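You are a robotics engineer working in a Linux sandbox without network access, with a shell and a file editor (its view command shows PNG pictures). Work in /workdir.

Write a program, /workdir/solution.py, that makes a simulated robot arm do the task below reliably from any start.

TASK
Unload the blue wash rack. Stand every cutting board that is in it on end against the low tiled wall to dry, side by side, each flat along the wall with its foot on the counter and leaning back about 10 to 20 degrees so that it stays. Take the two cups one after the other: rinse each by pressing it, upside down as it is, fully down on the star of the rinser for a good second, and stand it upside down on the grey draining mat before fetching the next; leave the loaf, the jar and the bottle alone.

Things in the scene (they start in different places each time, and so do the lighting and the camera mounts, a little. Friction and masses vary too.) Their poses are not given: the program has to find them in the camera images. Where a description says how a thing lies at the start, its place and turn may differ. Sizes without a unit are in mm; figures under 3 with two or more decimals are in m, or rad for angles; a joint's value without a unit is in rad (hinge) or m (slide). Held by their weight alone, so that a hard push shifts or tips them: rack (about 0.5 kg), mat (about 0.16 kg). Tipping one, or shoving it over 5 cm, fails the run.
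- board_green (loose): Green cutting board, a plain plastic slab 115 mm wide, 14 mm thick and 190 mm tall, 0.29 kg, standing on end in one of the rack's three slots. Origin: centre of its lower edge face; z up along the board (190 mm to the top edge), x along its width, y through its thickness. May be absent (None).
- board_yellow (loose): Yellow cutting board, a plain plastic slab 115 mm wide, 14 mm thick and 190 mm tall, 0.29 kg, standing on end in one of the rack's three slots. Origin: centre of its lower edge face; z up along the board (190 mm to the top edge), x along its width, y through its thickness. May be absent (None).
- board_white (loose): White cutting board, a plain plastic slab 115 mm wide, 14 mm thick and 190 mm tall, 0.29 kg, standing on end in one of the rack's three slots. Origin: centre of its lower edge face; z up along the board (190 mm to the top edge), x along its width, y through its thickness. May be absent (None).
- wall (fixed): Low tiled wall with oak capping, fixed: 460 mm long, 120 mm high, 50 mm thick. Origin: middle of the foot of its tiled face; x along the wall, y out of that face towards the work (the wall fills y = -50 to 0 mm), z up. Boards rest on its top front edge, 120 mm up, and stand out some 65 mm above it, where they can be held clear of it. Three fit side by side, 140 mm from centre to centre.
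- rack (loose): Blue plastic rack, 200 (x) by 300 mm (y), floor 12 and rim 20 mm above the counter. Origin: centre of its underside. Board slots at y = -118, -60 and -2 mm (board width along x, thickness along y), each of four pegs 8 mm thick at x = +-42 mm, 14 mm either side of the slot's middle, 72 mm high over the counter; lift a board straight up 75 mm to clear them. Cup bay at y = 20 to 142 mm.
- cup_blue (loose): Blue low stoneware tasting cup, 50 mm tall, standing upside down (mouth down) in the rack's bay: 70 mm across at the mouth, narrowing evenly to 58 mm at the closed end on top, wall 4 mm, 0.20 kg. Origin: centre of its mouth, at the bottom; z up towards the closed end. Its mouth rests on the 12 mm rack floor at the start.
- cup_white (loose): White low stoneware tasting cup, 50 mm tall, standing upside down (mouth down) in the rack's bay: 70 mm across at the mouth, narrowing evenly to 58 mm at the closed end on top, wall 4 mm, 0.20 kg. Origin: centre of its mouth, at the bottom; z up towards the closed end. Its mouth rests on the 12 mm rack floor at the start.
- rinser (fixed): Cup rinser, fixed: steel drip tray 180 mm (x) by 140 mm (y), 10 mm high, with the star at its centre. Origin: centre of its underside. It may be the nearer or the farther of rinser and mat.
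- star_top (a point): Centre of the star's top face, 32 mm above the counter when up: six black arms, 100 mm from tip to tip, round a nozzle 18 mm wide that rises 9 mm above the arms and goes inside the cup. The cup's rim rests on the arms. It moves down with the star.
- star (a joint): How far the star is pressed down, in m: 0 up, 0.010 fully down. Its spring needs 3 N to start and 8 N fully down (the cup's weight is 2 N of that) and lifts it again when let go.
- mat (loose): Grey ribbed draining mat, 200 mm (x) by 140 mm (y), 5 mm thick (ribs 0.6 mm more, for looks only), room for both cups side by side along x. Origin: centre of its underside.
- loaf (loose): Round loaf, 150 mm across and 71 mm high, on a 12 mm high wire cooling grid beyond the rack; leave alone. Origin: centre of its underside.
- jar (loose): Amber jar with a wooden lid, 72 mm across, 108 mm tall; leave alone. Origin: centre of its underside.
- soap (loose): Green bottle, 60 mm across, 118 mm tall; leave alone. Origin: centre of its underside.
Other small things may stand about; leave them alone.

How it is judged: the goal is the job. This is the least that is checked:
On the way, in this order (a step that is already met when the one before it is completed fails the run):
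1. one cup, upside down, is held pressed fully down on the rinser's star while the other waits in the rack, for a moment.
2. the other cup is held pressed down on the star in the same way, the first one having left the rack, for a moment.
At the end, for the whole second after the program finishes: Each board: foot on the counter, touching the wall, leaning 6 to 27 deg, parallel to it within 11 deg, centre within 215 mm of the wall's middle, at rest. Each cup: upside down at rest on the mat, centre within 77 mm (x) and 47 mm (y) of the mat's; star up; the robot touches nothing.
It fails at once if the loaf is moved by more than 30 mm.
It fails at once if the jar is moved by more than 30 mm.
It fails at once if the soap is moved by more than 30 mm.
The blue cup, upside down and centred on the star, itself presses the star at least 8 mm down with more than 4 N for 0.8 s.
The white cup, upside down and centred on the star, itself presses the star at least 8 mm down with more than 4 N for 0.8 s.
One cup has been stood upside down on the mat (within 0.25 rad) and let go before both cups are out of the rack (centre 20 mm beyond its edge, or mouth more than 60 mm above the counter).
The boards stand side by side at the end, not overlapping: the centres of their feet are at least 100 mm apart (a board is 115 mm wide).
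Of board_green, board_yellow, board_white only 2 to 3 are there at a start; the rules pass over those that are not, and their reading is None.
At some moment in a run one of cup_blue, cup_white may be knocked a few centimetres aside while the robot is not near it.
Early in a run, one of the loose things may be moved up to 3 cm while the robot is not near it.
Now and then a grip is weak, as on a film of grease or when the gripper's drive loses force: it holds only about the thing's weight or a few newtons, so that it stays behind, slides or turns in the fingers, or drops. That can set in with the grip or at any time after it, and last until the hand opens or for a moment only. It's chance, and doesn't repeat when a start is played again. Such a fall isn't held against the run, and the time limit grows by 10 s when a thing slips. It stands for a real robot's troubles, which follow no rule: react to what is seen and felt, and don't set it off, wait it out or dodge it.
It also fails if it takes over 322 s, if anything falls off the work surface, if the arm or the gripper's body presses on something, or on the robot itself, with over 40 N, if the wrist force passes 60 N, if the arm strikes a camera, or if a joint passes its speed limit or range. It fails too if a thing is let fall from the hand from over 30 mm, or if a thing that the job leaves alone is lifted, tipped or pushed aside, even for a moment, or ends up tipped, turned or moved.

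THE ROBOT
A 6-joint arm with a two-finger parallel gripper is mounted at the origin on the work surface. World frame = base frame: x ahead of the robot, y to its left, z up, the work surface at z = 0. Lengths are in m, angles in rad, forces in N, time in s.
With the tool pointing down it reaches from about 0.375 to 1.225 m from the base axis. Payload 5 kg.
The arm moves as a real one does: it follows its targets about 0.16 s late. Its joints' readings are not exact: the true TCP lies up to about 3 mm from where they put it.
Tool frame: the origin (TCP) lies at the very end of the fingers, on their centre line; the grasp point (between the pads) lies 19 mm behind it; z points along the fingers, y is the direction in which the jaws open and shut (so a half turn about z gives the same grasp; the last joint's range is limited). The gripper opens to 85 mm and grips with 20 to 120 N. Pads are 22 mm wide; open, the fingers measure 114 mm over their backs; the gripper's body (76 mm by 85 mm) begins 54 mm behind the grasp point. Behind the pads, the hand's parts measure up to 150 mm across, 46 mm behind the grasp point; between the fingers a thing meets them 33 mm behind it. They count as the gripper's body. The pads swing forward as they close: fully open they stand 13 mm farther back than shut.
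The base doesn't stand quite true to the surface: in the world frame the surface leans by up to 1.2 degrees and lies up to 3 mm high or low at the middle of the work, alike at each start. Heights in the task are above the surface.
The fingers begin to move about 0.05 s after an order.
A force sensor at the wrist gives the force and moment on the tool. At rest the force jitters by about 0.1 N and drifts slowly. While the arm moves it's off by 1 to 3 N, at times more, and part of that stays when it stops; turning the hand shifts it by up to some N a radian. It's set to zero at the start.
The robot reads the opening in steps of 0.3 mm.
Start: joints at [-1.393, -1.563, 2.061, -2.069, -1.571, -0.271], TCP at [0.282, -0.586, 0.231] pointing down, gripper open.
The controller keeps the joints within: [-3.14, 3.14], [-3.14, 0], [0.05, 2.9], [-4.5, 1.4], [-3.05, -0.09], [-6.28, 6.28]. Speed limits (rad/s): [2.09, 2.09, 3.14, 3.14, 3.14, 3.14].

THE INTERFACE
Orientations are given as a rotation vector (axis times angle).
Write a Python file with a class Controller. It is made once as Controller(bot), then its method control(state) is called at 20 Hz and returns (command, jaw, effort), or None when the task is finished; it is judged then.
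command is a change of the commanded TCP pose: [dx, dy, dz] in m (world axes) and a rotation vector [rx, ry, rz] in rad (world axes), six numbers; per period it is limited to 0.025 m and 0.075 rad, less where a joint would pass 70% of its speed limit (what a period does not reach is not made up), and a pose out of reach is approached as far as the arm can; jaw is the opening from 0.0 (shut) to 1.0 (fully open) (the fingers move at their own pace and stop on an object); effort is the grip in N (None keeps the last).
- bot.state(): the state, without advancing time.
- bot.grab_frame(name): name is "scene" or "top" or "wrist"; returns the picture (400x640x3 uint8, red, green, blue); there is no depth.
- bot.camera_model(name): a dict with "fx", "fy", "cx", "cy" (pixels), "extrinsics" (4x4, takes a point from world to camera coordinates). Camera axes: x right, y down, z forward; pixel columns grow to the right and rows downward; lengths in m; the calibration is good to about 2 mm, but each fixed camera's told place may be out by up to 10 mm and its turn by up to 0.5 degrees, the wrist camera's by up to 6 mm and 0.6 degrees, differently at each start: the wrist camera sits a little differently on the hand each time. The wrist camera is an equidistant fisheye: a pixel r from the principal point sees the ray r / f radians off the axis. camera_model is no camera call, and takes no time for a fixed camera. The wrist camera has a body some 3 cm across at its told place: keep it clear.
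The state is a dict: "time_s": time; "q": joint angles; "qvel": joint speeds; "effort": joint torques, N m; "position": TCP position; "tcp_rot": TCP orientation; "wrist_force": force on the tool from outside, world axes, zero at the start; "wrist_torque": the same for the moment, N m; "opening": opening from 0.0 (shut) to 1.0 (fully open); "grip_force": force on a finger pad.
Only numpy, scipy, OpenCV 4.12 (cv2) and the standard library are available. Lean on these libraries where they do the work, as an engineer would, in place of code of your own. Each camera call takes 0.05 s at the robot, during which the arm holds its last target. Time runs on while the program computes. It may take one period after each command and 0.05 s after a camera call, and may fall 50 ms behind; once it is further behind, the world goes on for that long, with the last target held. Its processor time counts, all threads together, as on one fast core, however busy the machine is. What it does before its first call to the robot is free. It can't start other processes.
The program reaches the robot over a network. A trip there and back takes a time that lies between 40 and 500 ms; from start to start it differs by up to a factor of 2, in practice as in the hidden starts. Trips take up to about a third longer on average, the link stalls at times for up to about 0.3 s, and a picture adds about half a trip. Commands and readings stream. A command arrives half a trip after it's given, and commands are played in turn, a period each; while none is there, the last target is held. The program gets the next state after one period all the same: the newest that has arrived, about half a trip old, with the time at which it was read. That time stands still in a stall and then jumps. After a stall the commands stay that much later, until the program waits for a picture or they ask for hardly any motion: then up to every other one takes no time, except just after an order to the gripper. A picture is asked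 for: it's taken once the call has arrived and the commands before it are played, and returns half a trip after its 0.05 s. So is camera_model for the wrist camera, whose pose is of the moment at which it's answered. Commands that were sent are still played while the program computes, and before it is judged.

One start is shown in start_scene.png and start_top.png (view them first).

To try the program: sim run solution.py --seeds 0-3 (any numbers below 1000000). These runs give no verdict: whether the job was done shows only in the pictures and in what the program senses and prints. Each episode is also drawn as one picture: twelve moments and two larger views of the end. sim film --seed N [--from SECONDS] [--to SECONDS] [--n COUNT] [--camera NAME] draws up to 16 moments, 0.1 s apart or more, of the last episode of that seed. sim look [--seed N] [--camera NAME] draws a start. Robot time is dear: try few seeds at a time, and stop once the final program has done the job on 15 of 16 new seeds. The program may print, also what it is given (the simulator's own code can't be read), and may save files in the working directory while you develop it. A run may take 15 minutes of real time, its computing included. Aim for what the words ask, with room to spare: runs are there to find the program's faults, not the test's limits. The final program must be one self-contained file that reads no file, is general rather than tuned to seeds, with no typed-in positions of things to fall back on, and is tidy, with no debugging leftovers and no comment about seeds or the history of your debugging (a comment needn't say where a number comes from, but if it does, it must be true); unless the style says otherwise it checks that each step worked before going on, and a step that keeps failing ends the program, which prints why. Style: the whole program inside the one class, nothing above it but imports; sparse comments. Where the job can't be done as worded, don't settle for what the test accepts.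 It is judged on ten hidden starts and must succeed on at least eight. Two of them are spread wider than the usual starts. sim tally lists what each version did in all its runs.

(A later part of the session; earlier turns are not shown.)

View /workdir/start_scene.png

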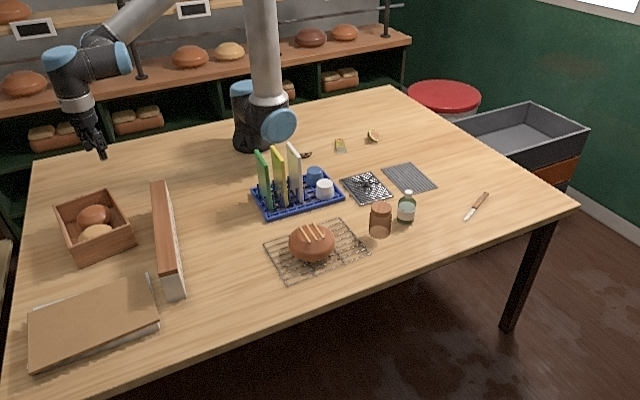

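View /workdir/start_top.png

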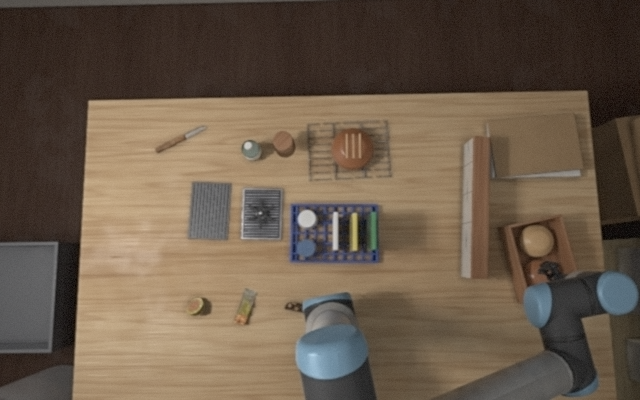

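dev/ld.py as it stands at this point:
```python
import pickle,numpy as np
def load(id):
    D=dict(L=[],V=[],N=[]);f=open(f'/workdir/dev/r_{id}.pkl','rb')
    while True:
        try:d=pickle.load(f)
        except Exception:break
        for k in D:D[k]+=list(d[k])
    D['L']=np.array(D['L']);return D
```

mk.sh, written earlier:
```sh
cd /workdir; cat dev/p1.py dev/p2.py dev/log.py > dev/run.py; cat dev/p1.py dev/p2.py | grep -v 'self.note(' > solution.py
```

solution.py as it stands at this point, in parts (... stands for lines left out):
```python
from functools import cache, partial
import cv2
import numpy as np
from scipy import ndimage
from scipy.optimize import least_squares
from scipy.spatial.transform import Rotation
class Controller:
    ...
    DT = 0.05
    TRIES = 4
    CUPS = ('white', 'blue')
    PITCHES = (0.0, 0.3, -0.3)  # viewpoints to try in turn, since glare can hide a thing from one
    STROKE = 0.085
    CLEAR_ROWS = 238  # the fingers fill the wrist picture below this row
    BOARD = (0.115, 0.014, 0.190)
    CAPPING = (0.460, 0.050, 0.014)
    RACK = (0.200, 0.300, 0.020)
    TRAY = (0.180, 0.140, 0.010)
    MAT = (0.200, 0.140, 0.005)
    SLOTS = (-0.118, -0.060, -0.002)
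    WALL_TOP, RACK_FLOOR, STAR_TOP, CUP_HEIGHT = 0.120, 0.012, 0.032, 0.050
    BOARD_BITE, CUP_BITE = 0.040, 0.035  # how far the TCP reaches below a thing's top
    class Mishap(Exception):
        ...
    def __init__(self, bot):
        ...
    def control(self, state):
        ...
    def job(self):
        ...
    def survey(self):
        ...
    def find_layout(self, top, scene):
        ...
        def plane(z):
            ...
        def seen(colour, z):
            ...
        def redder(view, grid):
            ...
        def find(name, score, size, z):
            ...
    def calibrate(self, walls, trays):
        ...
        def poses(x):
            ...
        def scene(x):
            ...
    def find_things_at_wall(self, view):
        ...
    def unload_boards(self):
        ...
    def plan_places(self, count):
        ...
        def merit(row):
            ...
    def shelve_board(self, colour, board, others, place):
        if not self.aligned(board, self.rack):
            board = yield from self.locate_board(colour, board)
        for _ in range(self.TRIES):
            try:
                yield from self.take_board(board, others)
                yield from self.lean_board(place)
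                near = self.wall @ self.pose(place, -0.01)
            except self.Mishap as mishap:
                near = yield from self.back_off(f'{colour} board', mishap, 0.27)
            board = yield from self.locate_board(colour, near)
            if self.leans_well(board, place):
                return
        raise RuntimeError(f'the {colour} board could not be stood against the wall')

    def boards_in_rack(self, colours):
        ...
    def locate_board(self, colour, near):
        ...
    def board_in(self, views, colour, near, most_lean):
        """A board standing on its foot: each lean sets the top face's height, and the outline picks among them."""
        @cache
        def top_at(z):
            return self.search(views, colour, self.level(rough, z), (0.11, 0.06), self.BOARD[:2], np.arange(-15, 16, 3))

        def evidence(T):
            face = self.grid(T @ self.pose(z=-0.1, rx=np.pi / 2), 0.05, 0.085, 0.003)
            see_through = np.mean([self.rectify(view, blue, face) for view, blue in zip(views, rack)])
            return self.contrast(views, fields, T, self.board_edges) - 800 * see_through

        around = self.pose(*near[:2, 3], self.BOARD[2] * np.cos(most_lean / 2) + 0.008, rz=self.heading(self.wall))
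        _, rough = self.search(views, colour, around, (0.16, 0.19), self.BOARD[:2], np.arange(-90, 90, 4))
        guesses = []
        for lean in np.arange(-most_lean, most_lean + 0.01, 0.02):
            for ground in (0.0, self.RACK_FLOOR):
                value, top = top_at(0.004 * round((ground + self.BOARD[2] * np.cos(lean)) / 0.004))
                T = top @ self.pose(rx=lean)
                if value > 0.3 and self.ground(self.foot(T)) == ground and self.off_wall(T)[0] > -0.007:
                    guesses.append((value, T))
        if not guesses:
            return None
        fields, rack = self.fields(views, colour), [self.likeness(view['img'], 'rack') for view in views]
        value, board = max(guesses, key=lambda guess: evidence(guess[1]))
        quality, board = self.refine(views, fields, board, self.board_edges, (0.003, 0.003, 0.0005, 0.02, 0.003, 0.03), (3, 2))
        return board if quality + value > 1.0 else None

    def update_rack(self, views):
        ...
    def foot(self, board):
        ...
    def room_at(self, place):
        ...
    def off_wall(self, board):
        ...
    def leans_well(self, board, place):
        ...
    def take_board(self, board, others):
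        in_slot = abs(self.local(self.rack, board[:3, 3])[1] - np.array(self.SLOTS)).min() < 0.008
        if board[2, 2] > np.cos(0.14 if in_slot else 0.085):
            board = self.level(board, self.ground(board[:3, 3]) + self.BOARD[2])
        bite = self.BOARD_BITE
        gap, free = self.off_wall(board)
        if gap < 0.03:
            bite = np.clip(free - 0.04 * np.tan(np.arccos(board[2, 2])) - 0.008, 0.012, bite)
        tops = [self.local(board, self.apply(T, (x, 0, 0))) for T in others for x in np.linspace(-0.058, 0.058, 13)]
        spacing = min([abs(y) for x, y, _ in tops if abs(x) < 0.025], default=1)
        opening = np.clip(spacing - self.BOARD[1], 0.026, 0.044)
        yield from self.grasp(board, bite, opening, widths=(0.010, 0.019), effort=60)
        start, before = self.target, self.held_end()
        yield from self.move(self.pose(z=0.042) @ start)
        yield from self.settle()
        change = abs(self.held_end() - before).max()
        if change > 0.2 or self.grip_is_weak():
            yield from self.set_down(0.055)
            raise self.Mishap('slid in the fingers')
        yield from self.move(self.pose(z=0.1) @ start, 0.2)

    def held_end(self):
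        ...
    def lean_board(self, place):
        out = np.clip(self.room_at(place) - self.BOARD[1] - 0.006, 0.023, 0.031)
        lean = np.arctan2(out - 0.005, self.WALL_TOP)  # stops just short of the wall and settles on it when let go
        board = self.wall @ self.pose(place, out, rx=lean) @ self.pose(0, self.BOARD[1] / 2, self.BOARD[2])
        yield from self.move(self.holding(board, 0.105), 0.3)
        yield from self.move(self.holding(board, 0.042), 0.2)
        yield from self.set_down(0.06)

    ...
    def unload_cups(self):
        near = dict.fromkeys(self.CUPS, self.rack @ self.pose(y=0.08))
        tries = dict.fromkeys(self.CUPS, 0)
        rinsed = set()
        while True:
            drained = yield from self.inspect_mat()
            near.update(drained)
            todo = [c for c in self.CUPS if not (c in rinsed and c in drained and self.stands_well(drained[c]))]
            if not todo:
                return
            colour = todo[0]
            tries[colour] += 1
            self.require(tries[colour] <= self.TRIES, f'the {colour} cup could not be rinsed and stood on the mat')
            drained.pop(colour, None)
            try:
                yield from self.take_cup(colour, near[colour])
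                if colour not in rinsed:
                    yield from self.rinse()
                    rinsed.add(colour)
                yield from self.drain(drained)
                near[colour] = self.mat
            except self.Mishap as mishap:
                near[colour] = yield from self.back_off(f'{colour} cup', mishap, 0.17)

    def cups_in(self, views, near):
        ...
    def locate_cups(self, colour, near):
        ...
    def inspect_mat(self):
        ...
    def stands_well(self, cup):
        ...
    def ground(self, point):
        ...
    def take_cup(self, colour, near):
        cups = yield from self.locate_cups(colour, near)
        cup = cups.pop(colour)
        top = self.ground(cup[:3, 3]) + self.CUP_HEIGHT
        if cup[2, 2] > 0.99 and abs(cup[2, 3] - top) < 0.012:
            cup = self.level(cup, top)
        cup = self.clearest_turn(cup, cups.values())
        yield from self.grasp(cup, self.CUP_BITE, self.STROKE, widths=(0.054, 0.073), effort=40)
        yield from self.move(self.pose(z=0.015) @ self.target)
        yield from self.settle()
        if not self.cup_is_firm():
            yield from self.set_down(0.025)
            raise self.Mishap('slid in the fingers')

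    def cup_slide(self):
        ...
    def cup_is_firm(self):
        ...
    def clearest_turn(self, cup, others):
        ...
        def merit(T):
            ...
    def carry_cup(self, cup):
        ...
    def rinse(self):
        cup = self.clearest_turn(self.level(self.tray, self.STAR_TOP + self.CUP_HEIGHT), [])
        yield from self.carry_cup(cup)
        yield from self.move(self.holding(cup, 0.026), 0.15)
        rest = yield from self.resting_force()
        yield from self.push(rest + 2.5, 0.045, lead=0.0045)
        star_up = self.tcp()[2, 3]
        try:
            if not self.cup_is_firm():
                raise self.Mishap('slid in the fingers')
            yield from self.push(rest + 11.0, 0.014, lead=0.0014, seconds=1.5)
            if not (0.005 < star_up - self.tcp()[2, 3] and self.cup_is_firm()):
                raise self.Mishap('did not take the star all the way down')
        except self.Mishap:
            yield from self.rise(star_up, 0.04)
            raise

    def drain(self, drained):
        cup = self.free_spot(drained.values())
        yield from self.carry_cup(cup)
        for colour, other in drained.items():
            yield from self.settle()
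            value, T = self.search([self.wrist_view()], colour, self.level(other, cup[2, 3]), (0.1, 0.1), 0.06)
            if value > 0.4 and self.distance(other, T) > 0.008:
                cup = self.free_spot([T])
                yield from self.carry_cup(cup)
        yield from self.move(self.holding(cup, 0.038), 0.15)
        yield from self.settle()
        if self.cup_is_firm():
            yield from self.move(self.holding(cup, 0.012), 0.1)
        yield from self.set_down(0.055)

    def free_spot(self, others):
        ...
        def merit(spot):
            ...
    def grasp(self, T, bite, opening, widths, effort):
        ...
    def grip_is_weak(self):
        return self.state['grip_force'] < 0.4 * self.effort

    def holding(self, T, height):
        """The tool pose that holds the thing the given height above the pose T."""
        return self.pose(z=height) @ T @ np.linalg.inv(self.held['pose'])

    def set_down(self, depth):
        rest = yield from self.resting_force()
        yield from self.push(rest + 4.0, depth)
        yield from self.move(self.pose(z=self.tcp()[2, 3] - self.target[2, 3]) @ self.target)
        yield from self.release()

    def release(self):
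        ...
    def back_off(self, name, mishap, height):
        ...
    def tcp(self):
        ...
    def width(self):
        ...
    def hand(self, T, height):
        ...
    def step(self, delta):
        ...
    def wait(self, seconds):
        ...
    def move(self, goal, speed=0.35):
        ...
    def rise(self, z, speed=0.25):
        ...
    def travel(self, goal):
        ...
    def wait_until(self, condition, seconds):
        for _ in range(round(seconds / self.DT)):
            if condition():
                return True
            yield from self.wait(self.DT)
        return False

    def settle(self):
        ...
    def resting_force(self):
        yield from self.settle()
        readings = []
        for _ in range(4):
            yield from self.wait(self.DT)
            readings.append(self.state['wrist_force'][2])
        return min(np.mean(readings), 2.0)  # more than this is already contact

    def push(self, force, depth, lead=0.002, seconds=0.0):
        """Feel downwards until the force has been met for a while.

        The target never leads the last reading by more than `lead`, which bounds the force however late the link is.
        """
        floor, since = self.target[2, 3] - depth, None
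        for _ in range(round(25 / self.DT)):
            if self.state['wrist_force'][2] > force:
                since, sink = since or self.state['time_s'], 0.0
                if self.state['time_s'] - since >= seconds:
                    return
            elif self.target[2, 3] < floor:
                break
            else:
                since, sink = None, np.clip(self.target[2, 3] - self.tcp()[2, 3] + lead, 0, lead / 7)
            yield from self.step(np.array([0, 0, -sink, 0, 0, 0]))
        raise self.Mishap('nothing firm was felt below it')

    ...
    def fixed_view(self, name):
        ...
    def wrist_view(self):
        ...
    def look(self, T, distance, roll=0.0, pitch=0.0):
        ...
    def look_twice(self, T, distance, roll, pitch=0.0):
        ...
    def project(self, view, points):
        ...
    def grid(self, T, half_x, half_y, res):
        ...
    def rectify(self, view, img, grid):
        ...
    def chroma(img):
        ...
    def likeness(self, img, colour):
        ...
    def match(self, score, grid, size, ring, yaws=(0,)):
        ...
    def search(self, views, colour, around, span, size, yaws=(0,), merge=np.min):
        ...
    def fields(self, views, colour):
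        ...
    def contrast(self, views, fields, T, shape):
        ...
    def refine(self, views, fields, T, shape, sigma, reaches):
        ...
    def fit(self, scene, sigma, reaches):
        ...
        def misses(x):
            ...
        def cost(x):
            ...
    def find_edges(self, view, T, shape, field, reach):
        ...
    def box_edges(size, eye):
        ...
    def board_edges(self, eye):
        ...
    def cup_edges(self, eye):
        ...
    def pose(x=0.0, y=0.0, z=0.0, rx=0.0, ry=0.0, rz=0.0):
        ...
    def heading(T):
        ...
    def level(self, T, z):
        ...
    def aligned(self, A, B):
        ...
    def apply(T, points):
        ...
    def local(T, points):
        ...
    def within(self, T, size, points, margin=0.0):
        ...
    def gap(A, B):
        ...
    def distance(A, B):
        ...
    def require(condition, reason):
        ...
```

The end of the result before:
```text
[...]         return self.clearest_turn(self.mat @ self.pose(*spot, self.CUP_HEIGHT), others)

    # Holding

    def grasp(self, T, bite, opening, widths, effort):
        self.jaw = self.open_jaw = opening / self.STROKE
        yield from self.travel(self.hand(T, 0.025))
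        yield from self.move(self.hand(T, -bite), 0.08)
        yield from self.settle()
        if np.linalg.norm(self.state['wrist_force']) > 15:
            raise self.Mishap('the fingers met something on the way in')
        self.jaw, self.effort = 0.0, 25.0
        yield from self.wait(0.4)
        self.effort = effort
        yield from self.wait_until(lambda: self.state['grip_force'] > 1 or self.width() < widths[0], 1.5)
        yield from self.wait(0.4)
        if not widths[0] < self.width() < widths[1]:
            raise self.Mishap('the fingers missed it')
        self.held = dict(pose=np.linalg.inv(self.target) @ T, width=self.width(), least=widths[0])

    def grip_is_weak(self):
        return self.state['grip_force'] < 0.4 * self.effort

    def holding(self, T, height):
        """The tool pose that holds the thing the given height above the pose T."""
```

```bash
cd /workdir; python3 - <<'E'
import sys;sys.path.insert(0,'dev')
from ld import *
for id in ('683424','063627','355279','764252'):
    L=load(id)['L'];F=np.linalg.norm(L[:,7:10],axis=1);i=F.argmax();print(id,L[i-1:i+2][:,[0,3,6,7,8,9,13,14]].round(3).tolist())
s=open('dev/p1.py').read()
def sub(a,b):
    global s
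    assert a in s,a
    s=s.replace(a,b)
def rep(a,b,new):
    global s
    i=s.index(a);j=s.index(b,i) if b else len(s);s=s[:i]+new+s[j:]
sub("self.pose(*near[:2, 3], self.BOARD[2] * np.cos(most_lean / 2) + 0.008, rz=self.heading(self.wall))","self.level(near, self.BOARD[2] * np.cos(most_lean / 2) + 0.008)")
sub("            yield from self.set_down(0.055)\n            raise","            yield from self.set_down(start)\n            raise")
sub("self.set_down(0.06)","self.set_down(self.holding(board, -0.008))")
sub("        yield from self.move(self.pose(z=0.015) @ self.target)","        yield from self.move(self.holding(cup, 0.015))")
sub("self.set_down(0.025)","self.set_down(self.holding(cup, 0.0))")
sub("self.set_down(0.055)","self.set_down(self.holding(cup, -0.008))")
rep("    def set_down","        yield from self.move(self.pose(z=self.tcp()",'''    def set_down(self, lowest):
        """Lower the thing until it is felt to stand, or to the pose `lowest` if the grip is too weak to tell."""
        rest = yield from self.resting_force()
        yield from self.push(rest + 4.0, lowest[2, 3])
''')
rep("        yield from self.push(rest + 2.5","        except self.Mishap:\n            yield from self.rise(star_up",'''        met = yield from self.push(rest + 2.5, self.holding(cup, -0.012)[2, 3], lead=0.0045)
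        star_up = self.tcp()[2, 3]
        try:
            if not (met and self.cup_is_firm()):
                raise self.Mishap('slid in the fingers' if met else 'did not meet the star')
            pressed = yield from self.push(rest + 11.0, star_up - 0.016, lead=0.0014, seconds=1.5)
            if not (pressed and star_up - self.tcp()[2, 3] > 0.005 and self.cup_is_firm()):
                raise self.Mishap('did not take the star all the way down')
            return star_up - self.tcp()[2, 3]
''')
sub("                    yield from self.rinse()\n","                    travel = yield from self.rinse()\n                    print(f'{colour} cup: rinsed, star pressed {travel * 1000:.0f} mm')\n")
sub('''            if self.leans_well(board, place):
''','''            if self.leans_well(board, place):
                print(f'{colour} board: leans {np.degrees(np.arccos(board[2, 2])):.0f} degrees against the wall')
''')
open('dev/p1.py','w').write(s)
s=open('dev/p2.py').read()
sub("def push(self, force, depth,","def push(self, force, floor,")
sub("Feel downwards until the force has been met for a while.","Feel down, no lower than `floor`, until the force has been met for a while; returns whether it was.")
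sub("floor, since = self.target[2, 3] - depth, None","since = None")
sub(">= seconds:\n                    return\n",">= seconds:\n                    return True\n")
sub("        raise self.Mishap('nothing firm was felt below it')","        return False")
open('dev/p2.py','w').write(s)
E
sh dev/mk.sh; awk 'length>125' solution.py; grep -n note solution.py; sed -n 482,600p solution.py; time sim run solution.py --seeds 1000-1007
```

```text
683424 [[202.3, 0.02, 0.02, -7.775, -2.546, 35.817, 60.704, 48.792], [202.35, 0.02, 0.02, -7.913, -2.61, 38.684, 60.704, 49.23], [202.4, 0.02, 0.02, -4.372, -1.281, 28.788, 60.704, 47.816]]
063627 [[168.3, 0.019, 0.019, -10.617, -0.901, 31.839, 61.272, 48.44], [168.342, 0.019, 0.019, -12.022, -0.91, 37.849, 61.272, 49.264], [168.433, 0.019, 0.019, -8.66, -0.711, 29.867, 61.272, 48.131]]
355279 [[166.892, 0.022, 0.022, -9.12, -3.029, 27.731, 60.988, 47.568], [166.933, 0.022, 0.022, -9.686, -3.082, 30.651, 60.988, 47.955], [166.983, 0.022, 0.022, -7.041, -2.507, 23.895, 60.988, 47.027]]
764252 [[108.042, 0.037, 0.036, -10.341, -2.991, 28.147, 61.272, 47.772], [108.092, 0.037, 0.036, -10.236, -3.203, 28.257, 61.272, 47.776], [108.158, 0.037, 0.036, -10.344, -3.037, 28.185, 61.272, 47.778]]
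        quality, board = self.refine(views, fields, board, self.board_edges, (0.003, 0.003, 0.0005, 0.02, 0.003, 0.03), (3, 2))
        return {colour: T for colour, T in self.cups_in(views, self.mat).items() if self.within(self.mat, self.MAT, T[:3, 3], 0.03)}
            gaps = [np.linalg.norm(np.maximum(abs(self.local(flat, points)[:, :2]) - (0.015, 0.06), 0), axis=1).min(initial=1) - r
        return [np.dstack([0.8 * np.log(v['img'].mean(2, dtype='f') + 30), *self.chroma(v['img']), 0.3 * self.likeness(v['img'], colour)])
    def holding(self, T, height):
        """The tool pose that holds the thing the given height above the pose T."""
        return self.pose(z=height) @ T @ np.linalg.inv(self.held['pose'])

    def set_down(self, lowest):
        """Lower the thing until it is felt to stand, or to the pose `lowest` if the grip is too weak to tell."""
        rest = yield from self.resting_force()
        yield from self.push(rest + 4.0, lowest[2, 3])
        yield from self.move(self.pose(z=self.tcp()[2, 3] - self.target[2, 3]) @ self.target)
        yield from self.release()

    def release(self):
        self.held, self.jaw = None, self.open_jaw
        yield from self.wait_until(lambda: self.state['opening'] > self.jaw - 0.03, 2.0)
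        yield from self.move(self.target @ self.pose(z=-0.06), 0.12)

    def back_off(self, name, mishap, height):
        """Open the hand and lift it clear; returns where to look for the thing."""
        print(f'{name}: {mishap}')
        near = self.level(self.tcp(), 0)
        yield from self.release()
        yield from self.rise(height)
        return near

    # Arm and hand

    def tcp(self):
        return np.linalg.inv(self.counter) @ self.pose(*self.state['position'], *self.state['tcp_rot'])

    def width(self):
        return self.state['opening'] * self.STROKE

    def hand(self, T, height):
        """The tool pointing down T's z axis, the given height above it."""
        return T @ self.pose(z=height, rx=np.pi)

    def step(self, delta):
        self.target = self.pose(*self.target[:3, 3] + delta[:3], *delta[3:]) @ self.pose(*-self.target[:3, 3]) @ self.target
        yield delta
        if self.held and self.width() < self.held['least']:
            raise self.Mishap('slipped out of the fingers')

    def wait(self, seconds):
        for _ in range(round(seconds / self.DT)):
            yield from self.step(np.zeros(6))

    def move(self, goal, speed=0.35):
        delta = self.gap(self.target, goal)
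        length, angle = np.linalg.norm(delta.reshape(2, 3), axis=1)
        seconds = max(1.5 * length / speed, 1.5 * angle / 1.2, np.sqrt(5 * length), np.sqrt(1.2 * angle))
        u = np.linspace(0, 1, int(seconds / self.DT) + 2)
        for share in np.diff(u * u * (3 - 2 * u)):
            yield from self.step(share * delta)

    def rise(self, z, speed=0.25):
        if z > self.target[2, 3]:
            yield from self.move(self.pose(z=z - self.target[2, 3]) @ self.target, speed)

    def travel(self, goal):
        yield from self.rise(min(goal[2, 3], 0.24))
        yield from self.move(goal)

    def wait_until(self, condition, seconds):
        for _ in range(round(seconds / self.DT)):
            if condition():
                return True
            yield from self.wait(self.DT)
        return False

    def settle(self):
        if not (yield from self.wait_until(lambda: abs(self.gap(self.target, self.tcp())).max() < 0.001, 2.0)):
            if np.linalg.norm(self.state['wrist_force']) < 6:  # not blocked, so some of the motion was out of reach
                self.target = self.tcp()

    def resting_force(self):
        yield from self.settle()
        readings = []
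        for _ in range(4):
            yield from self.wait(self.DT)
            readings.append(self.state['wrist_force'][2])
        return min(np.mean(readings), 2.0)  # more than this is already contact

    def push(self, force, floor, lead=0.002, seconds=0.0):
        """Feel down, no lower than `floor`, until the force has been met for a while; returns whether it was.

        The target never leads the last reading by more than `lead`, which bounds the force however late the link is.
        """
        since = None
        for _ in range(round(25 / self.DT)):
            if self.state['wrist_force'][2] > force:
                since, sink = since or self.state['time_s'], 0.0
                if self.state['time_s'] - since >= seconds:
                    return True
            elif self.target[2, 3] < floor:
                break
            else:
                since, sink = None, np.clip(self.target[2, 3] - self.tcp()[2, 3] + lead, 0, lead / 7)
            yield from self.step(np.array([0, 0, -sink, 0, 0, 0]))
        return False

    # Cameras

    def fixed_view(self, name):
        model = self.bot.camera_model(name)
        return dict(img=self.bot.grab_frame(name), E=model['extrinsics'] @ self.counter, model=model, fisheye=False)

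    def wrist_view(self):
        return dict(img=self.bot.grab_frame('wrist'), E=np.linalg.inv(self.target @ self.mount), model=self.lens,
                    fisheye=True, tcp=self.target)

    def look(self, T, distance, roll=0.0, pitch=0.0):
        yield from self.travel(self.hand(T @ self.pose(rx=roll, ry=pitch) @ self.pose(-0.04, -0.01), distance))
        yield from self.settle()
        return self.wrist_view()

    def look_twice(self, T, distance, roll, pitch=0.0):
        roll *= 1 if self.local(T, self.target[:3, 3])[1] < 0 else -1
        return [(yield from self.look(T, distance, roll, pitch)), (yield from self.look(T, distance, -roll, pitch))]

seed 1000: ran (171.41 s, 5.31 s of it while the program computed)
  peaks (forces smoothed over 0.04 s; joint_speed as a share of its limit): {'wrist_N': 25.51, 'joint_speed': 0.52}
  printed:
    white board: leans 15 degrees against the wall
    yellow board: leans 15 degrees against the wall
    green board: leans 15 degrees against the wall
    white cup: rinsed, star pressed 10 mm
    blue cup: rinsed, star pressed 10 mm
    Done: the boards lean on the wall and the rinsed cups stand on the mat.
seed 1001: ran (185.92 s, 6.55 s of it while the program computed)
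  peaks (forces smoothed over 0.04 s; joint_speed as a share of its limit): {'wrist_N': 28.03, 'joint_speed': 0.61}
  printed:
    yellow board: leans 14 degrees against the wall
    white board: leans 15 degrees against the wall
    green board: leans 16 degrees against the wall
    white cup: slid in the fingers
    white cup: rinsed, star pressed 10 mm
    blue cup: rinsed, star pressed 10 mm
    Done: the boards lean on the wall and the rinsed cups stand on the mat.
seed 1002: ran (171.52 s, 5.34 s of it while the program computed)
  peaks (forces smoothed over 0.04 s; joint_speed as a share of its limit): {'wrist_N': 26.6, 'joint_speed': 0.52}
  printed:
    white board: leans 15 degrees against the wall
    yellow board: leans 15 degrees against the wall
    green board: leans 15 degrees against the wall
    white cup: rinsed, star pressed 10 mm
    blue cup: rinsed, star pressed 10 mm
    Done: the boards lean on the wall and the rinsed cups stand on the mat.
seed 1003: ran (175.33 s, 5.9 s of it while the program computed)
  peaks (forces smoothed over 0.04 s; joint_speed as a share of its limit): {'wrist_N': 23.7, 'joint_speed': 0.54}
  printed:
    green board: leans 17 degrees against the wall
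    white board: leans 15 degrees against the wall
    yellow board: leans 15 degrees against the wall
    white cup: rinsed, star pressed 10 mm
    blue cup: rinsed, star pressed 10 mm
    Done: the boards lean on the wall and the rinsed cups stand on the mat.
seed 1004: ran (143.02 s, 6.29 s of it while the program computed)
  peaks (forces smoothed over 0.04 s; joint_speed as a share of its limit): {'wrist_N': 30.5, 'joint_speed': 0.46}
  printed:
    yellow board: leans 15 degrees against the wall
    white board: leans 15 degrees against the wall
    white cup: rinsed, star pressed 10 mm
    blue cup: rinsed, star pressed 10 mm
    Done: the boards lean on the wall and the rinsed cups stand on the mat.
seed 1005: ran (165.57 s, 5.58 s of it while the program computed)
  peaks (forces smoothed over 0.04 s; joint_speed as a share of its limit): {'wrist_N': 30.13, 'joint_speed': 0.48}
  printed:
    yellow board: leans 15 degrees against the wall
    green board: leans 15 degrees against the wall
    white board: leans 15 degrees against the wall
    white cup: rinsed, star pressed 10 mm
    blue cup: rinsed, star pressed 10 mm
    Done: the boards lean on the wall and the rinsed cups stand on the mat.
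seed 1006: ran (160.46 s, 5.5 s of it while the program computed)
  peaks (forces smoothed over 0.04 s; joint_speed as a share of its limit): {'wrist_N': 28.57, 'joint_speed': 0.51}
  printed:
    yellow board: leans 16 degrees against the wall
    white board: leans 16 degrees against the wall
    white cup: rinsed, star pressed 10 mm
    blue cup: rinsed, star pressed 11 mm
    Done: the boards lean on the wall and the rinsed cups stand on the mat.
seed 1007: ran (185.77 s, 6.19 s of it while the program computed)
  peaks (forces smoothed over 0.04 s; joint_speed as a share of its limit): {'wrist_N': 25.34, 'joint_speed': 0.52}
  printed:
    green board: leans 15 degrees against the wall
    white board: leans 15 degrees against the wall
    yellow board: leans 15 degrees against the wall
    white cup: slid in the fingers
    white cup: rinsed, star pressed 10 mm
    blue cup: rinsed, star pressed 10 mm
    Done: the boards lean on the wall and the rinsed cups stand on the mat.
seed 1000 drawn, picture: /workdir/pics/film_92_1000.png
seed 1001 drawn, picture: /workdir/pics/film_92_1001.png
seed 1002 drawn, picture: /workdir/pics/film_92_1002.png
seed 1003 drawn, picture: /workdir/pics/film_92_1003.png
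seed 1004 drawn, picture: /workdir/pics/film_92_1004.png
seed 1005 drawn, picture: /workdir/pics/film_92_1005.png
seed 1006 drawn, picture: /workdir/pics/film_92_1006.png
seed 1007 drawn, picture: /workdir/pics/film_92_1007.png
8 run

real	11m50.355s
user	0m0.045s
sys	0m0.007s
```

```bash
cd /workdir; sim run solution.py --seeds 1008-1015 | grep -vE "printed|drawn"; python3 - <<'E'
import cv2,glob,numpy as np
ims=[]
for s in range(1000,1016):
    im=cv2.imread(glob.glob(f'pics/film_*_{s}.png')[0]);t=np.hstack([im[740:1010,200:430],im[780:1050,810:1110]]);cv2.putText(t,str(s),(3,15),0,.6,(0,0,0),2);ims.append(t)
cv2.imwrite('dev/a.png',np.vstack([np.hstack(ims[i:i+4]) for i in range(0,16,4)]))
E
sim tally
```

View /workdir/dev/a.png

```text
seed 1008: ran (156.39 s, 4.89 s of it while the program computed)
  peaks (forces smoothed over 0.04 s; joint_speed as a share of its limit): {'wrist_N': 38.78, 'joint_speed': 0.47}
    white board: leans 16 degrees against the wall
    yellow board: leans 19 degrees against the wall
    white cup: rinsed, star pressed 10 mm
    blue cup: rinsed, star pressed 10 mm
    Done: the boards lean on the wall and the rinsed cups stand on the mat.
seed 1009: ran (148.04 s, 5.41 s of it while the program computed)
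  peaks (forces smoothed over 0.04 s; joint_speed as a share of its limit): {'wrist_N': 27.3, 'joint_speed': 0.48}
    white board: leans 15 degrees against the wall
    yellow board: leans 15 degrees against the wall
    white cup: rinsed, star pressed 10 mm
    blue cup: rinsed, star pressed 10 mm
    Done: the boards lean on the wall and the rinsed cups stand on the mat.
seed 1010: ran (158.02 s, 4.78 s of it while the program computed)
  peaks (forces smoothed over 0.04 s; joint_speed as a share of its limit): {'wrist_N': 29.6, 'joint_speed': 0.47}
    white board: leans 13 degrees against the wall
    green board: leans 13 degrees against the wall
    white cup: rinsed, star pressed 10 mm
    blue cup: rinsed, star pressed 10 mm
    Done: the boards lean on the wall and the rinsed cups stand on the mat.
seed 1011: ran (143.09 s, 4.94 s of it while the program computed)
  peaks (forces smoothed over 0.04 s; joint_speed as a share of its limit): {'wrist_N': 27.34, 'joint_speed': 0.51}
    white board: leans 16 degrees against the wall
    green board: leans 16 degrees against the wall
    white cup: rinsed, star pressed 10 mm
    blue cup: rinsed, star pressed 9 mm
    Done: the boards lean on the wall and the rinsed cups stand on the mat.
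seed 1012: ran (182.01 s, 5.27 s of it while the program computed)
  peaks (forces smoothed over 0.04 s; joint_speed as a share of its limit): {'wrist_N': 43.71, 'joint_speed': 0.49}
    green board: leans 15 degrees against the wall
    yellow board: leans 15 degrees against the wall
    white board: leans 17 degrees against the wall
    white cup: rinsed, star pressed 10 mm
    blue cup: rinsed, star pressed 10 mm
    Done: the boards lean on the wall and the rinsed cups stand on the mat.
seed 1013: ran (169.52 s, 5.31 s of it while the program computed)
  peaks (forces smoothed over 0.04 s; joint_speed as a share of its limit): {'wrist_N': 28.5, 'joint_speed': 0.54}
    yellow board: leans 15 degrees against the wall
    white board: leans 15 degrees against the wall
    green board: leans 15 degrees against the wall
    white cup: rinsed, star pressed 11 mm
    blue cup: rinsed, star pressed 11 mm
    Done: the boards lean on the wall and the rinsed cups stand on the mat.
seed 1014: ran (187.97 s, 5.38 s of it while the program computed)
  peaks (forces smoothed over 0.04 s; joint_speed as a share of its limit): {'wrist_N': 25.48, 'joint_speed': 0.55}
    white board: leans 14 degrees against the wall
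    yellow board: leans 15 degrees against the wall
    green board: leans 15 degrees against the wall
    white cup: slid in the fingers
    white cup: rinsed, star pressed 10 mm
    blue cup: rinsed, star pressed 10 mm
    Done: the boards lean on the wall and the rinsed cups stand on the mat.
seed 1015: ran (165.07 s, 5.46 s of it while the program computed)
  peaks (forces smoothed over 0.04 s; joint_speed as a share of its limit): {'wrist_N': 39.02, 'joint_speed': 0.48}
    yellow board: leans 14 degrees against the wall
    white board: leans 15 degrees against the wall
    green board: leans 17 degrees against the wall
    white cup: rinsed, star pressed 11 mm
    blue cup: rinsed, star pressed 10 mm
    Done: the boards lean on the wall and the rinsed cups stand on the mat.
8 run
version 1, dev/probe.py: 12 runs, on seeds 0-11; peak wrist force 0 N, highest fall 0 mm, largest shift of a thing to be left alone 0 mm
version 2, dev/survey.py: 2 runs, on seeds 3-4; peak wrist force 2 N, highest fall 0 mm, largest shift of a thing to be left alone 0 mm
version 3, dev/run.py: 2 runs, on seeds 3-4; peak wrist force 60 N, highest fall 0 mm, largest shift of a thing to be left alone 0 mm
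version 4, dev/run.py: 4 runs, on seeds 5-8; peak wrist force 66 N, highest fall 0 mm, largest shift of a thing to be left alone 0 mm
version 5, dev/run.py: 4 runs, on seeds 8-11; peak wrist force 42 N, highest fall 1 mm, largest shift of a thing to be left alone 0 mm
version 6, dev/run.py: 8 runs, on seeds 10-17; peak wrist force 62 N, highest fall 1 mm, largest shift of a thing to be left alone 0 mm
version 7, dev/probe.py: 44 runs, on seeds 110,113,122,124,127,135-136,138,143-144,149-151,158,200-229; peak wrist force 0 N, highest fall 0 mm, largest shift of a thing to be left alone 0 mm
version 8, dev/run.py: 8 runs, on seeds 4,16,110,127,135,143-144,149; peak wrist force 38 N, highest fall 1 mm, largest shift of a thing to be left alone 0 mm
version 9, solution.py as it stands: 16 runs, on seeds 1000-1015; peak wrist force 44 N, highest fall 1 mm, largest shift of a thing to be left alone 0 mm
```

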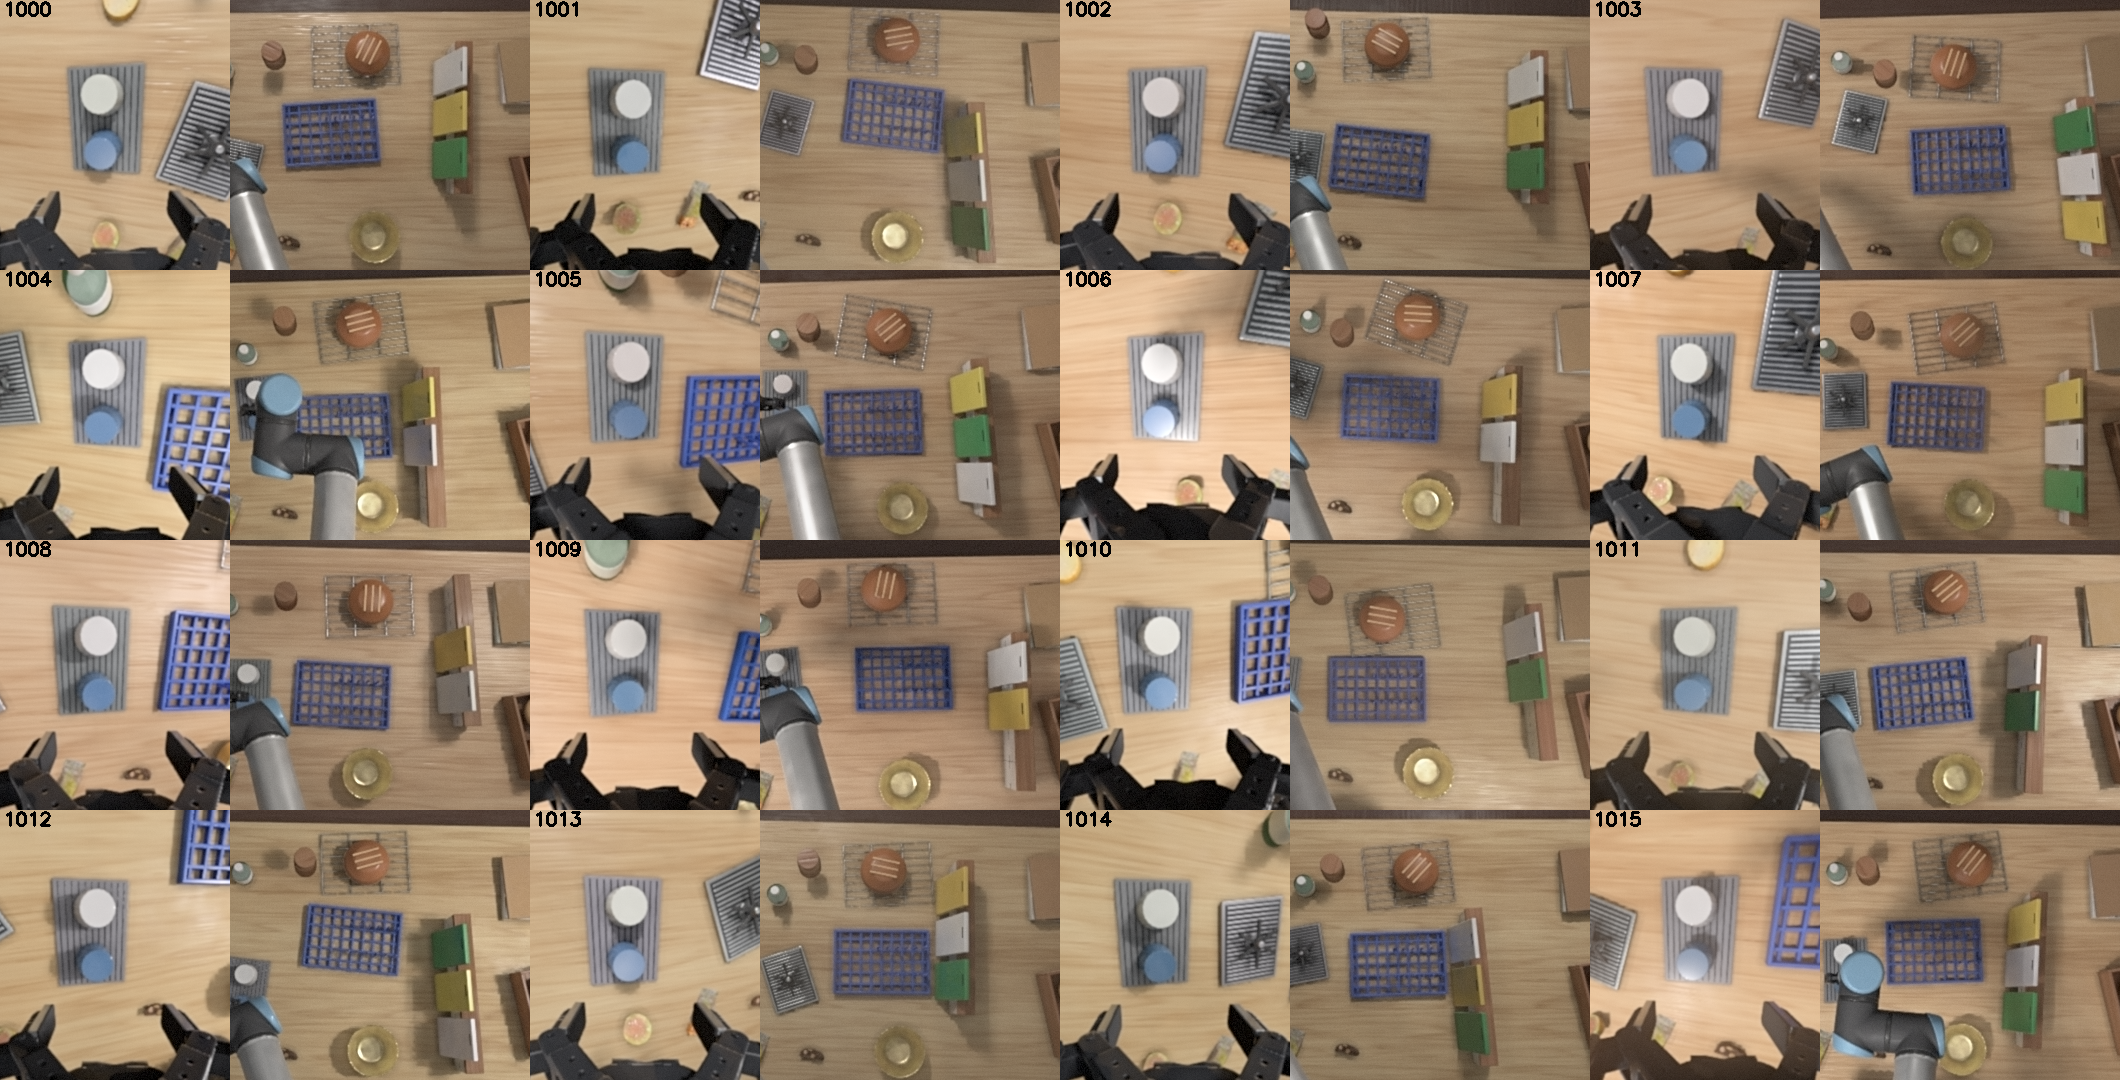

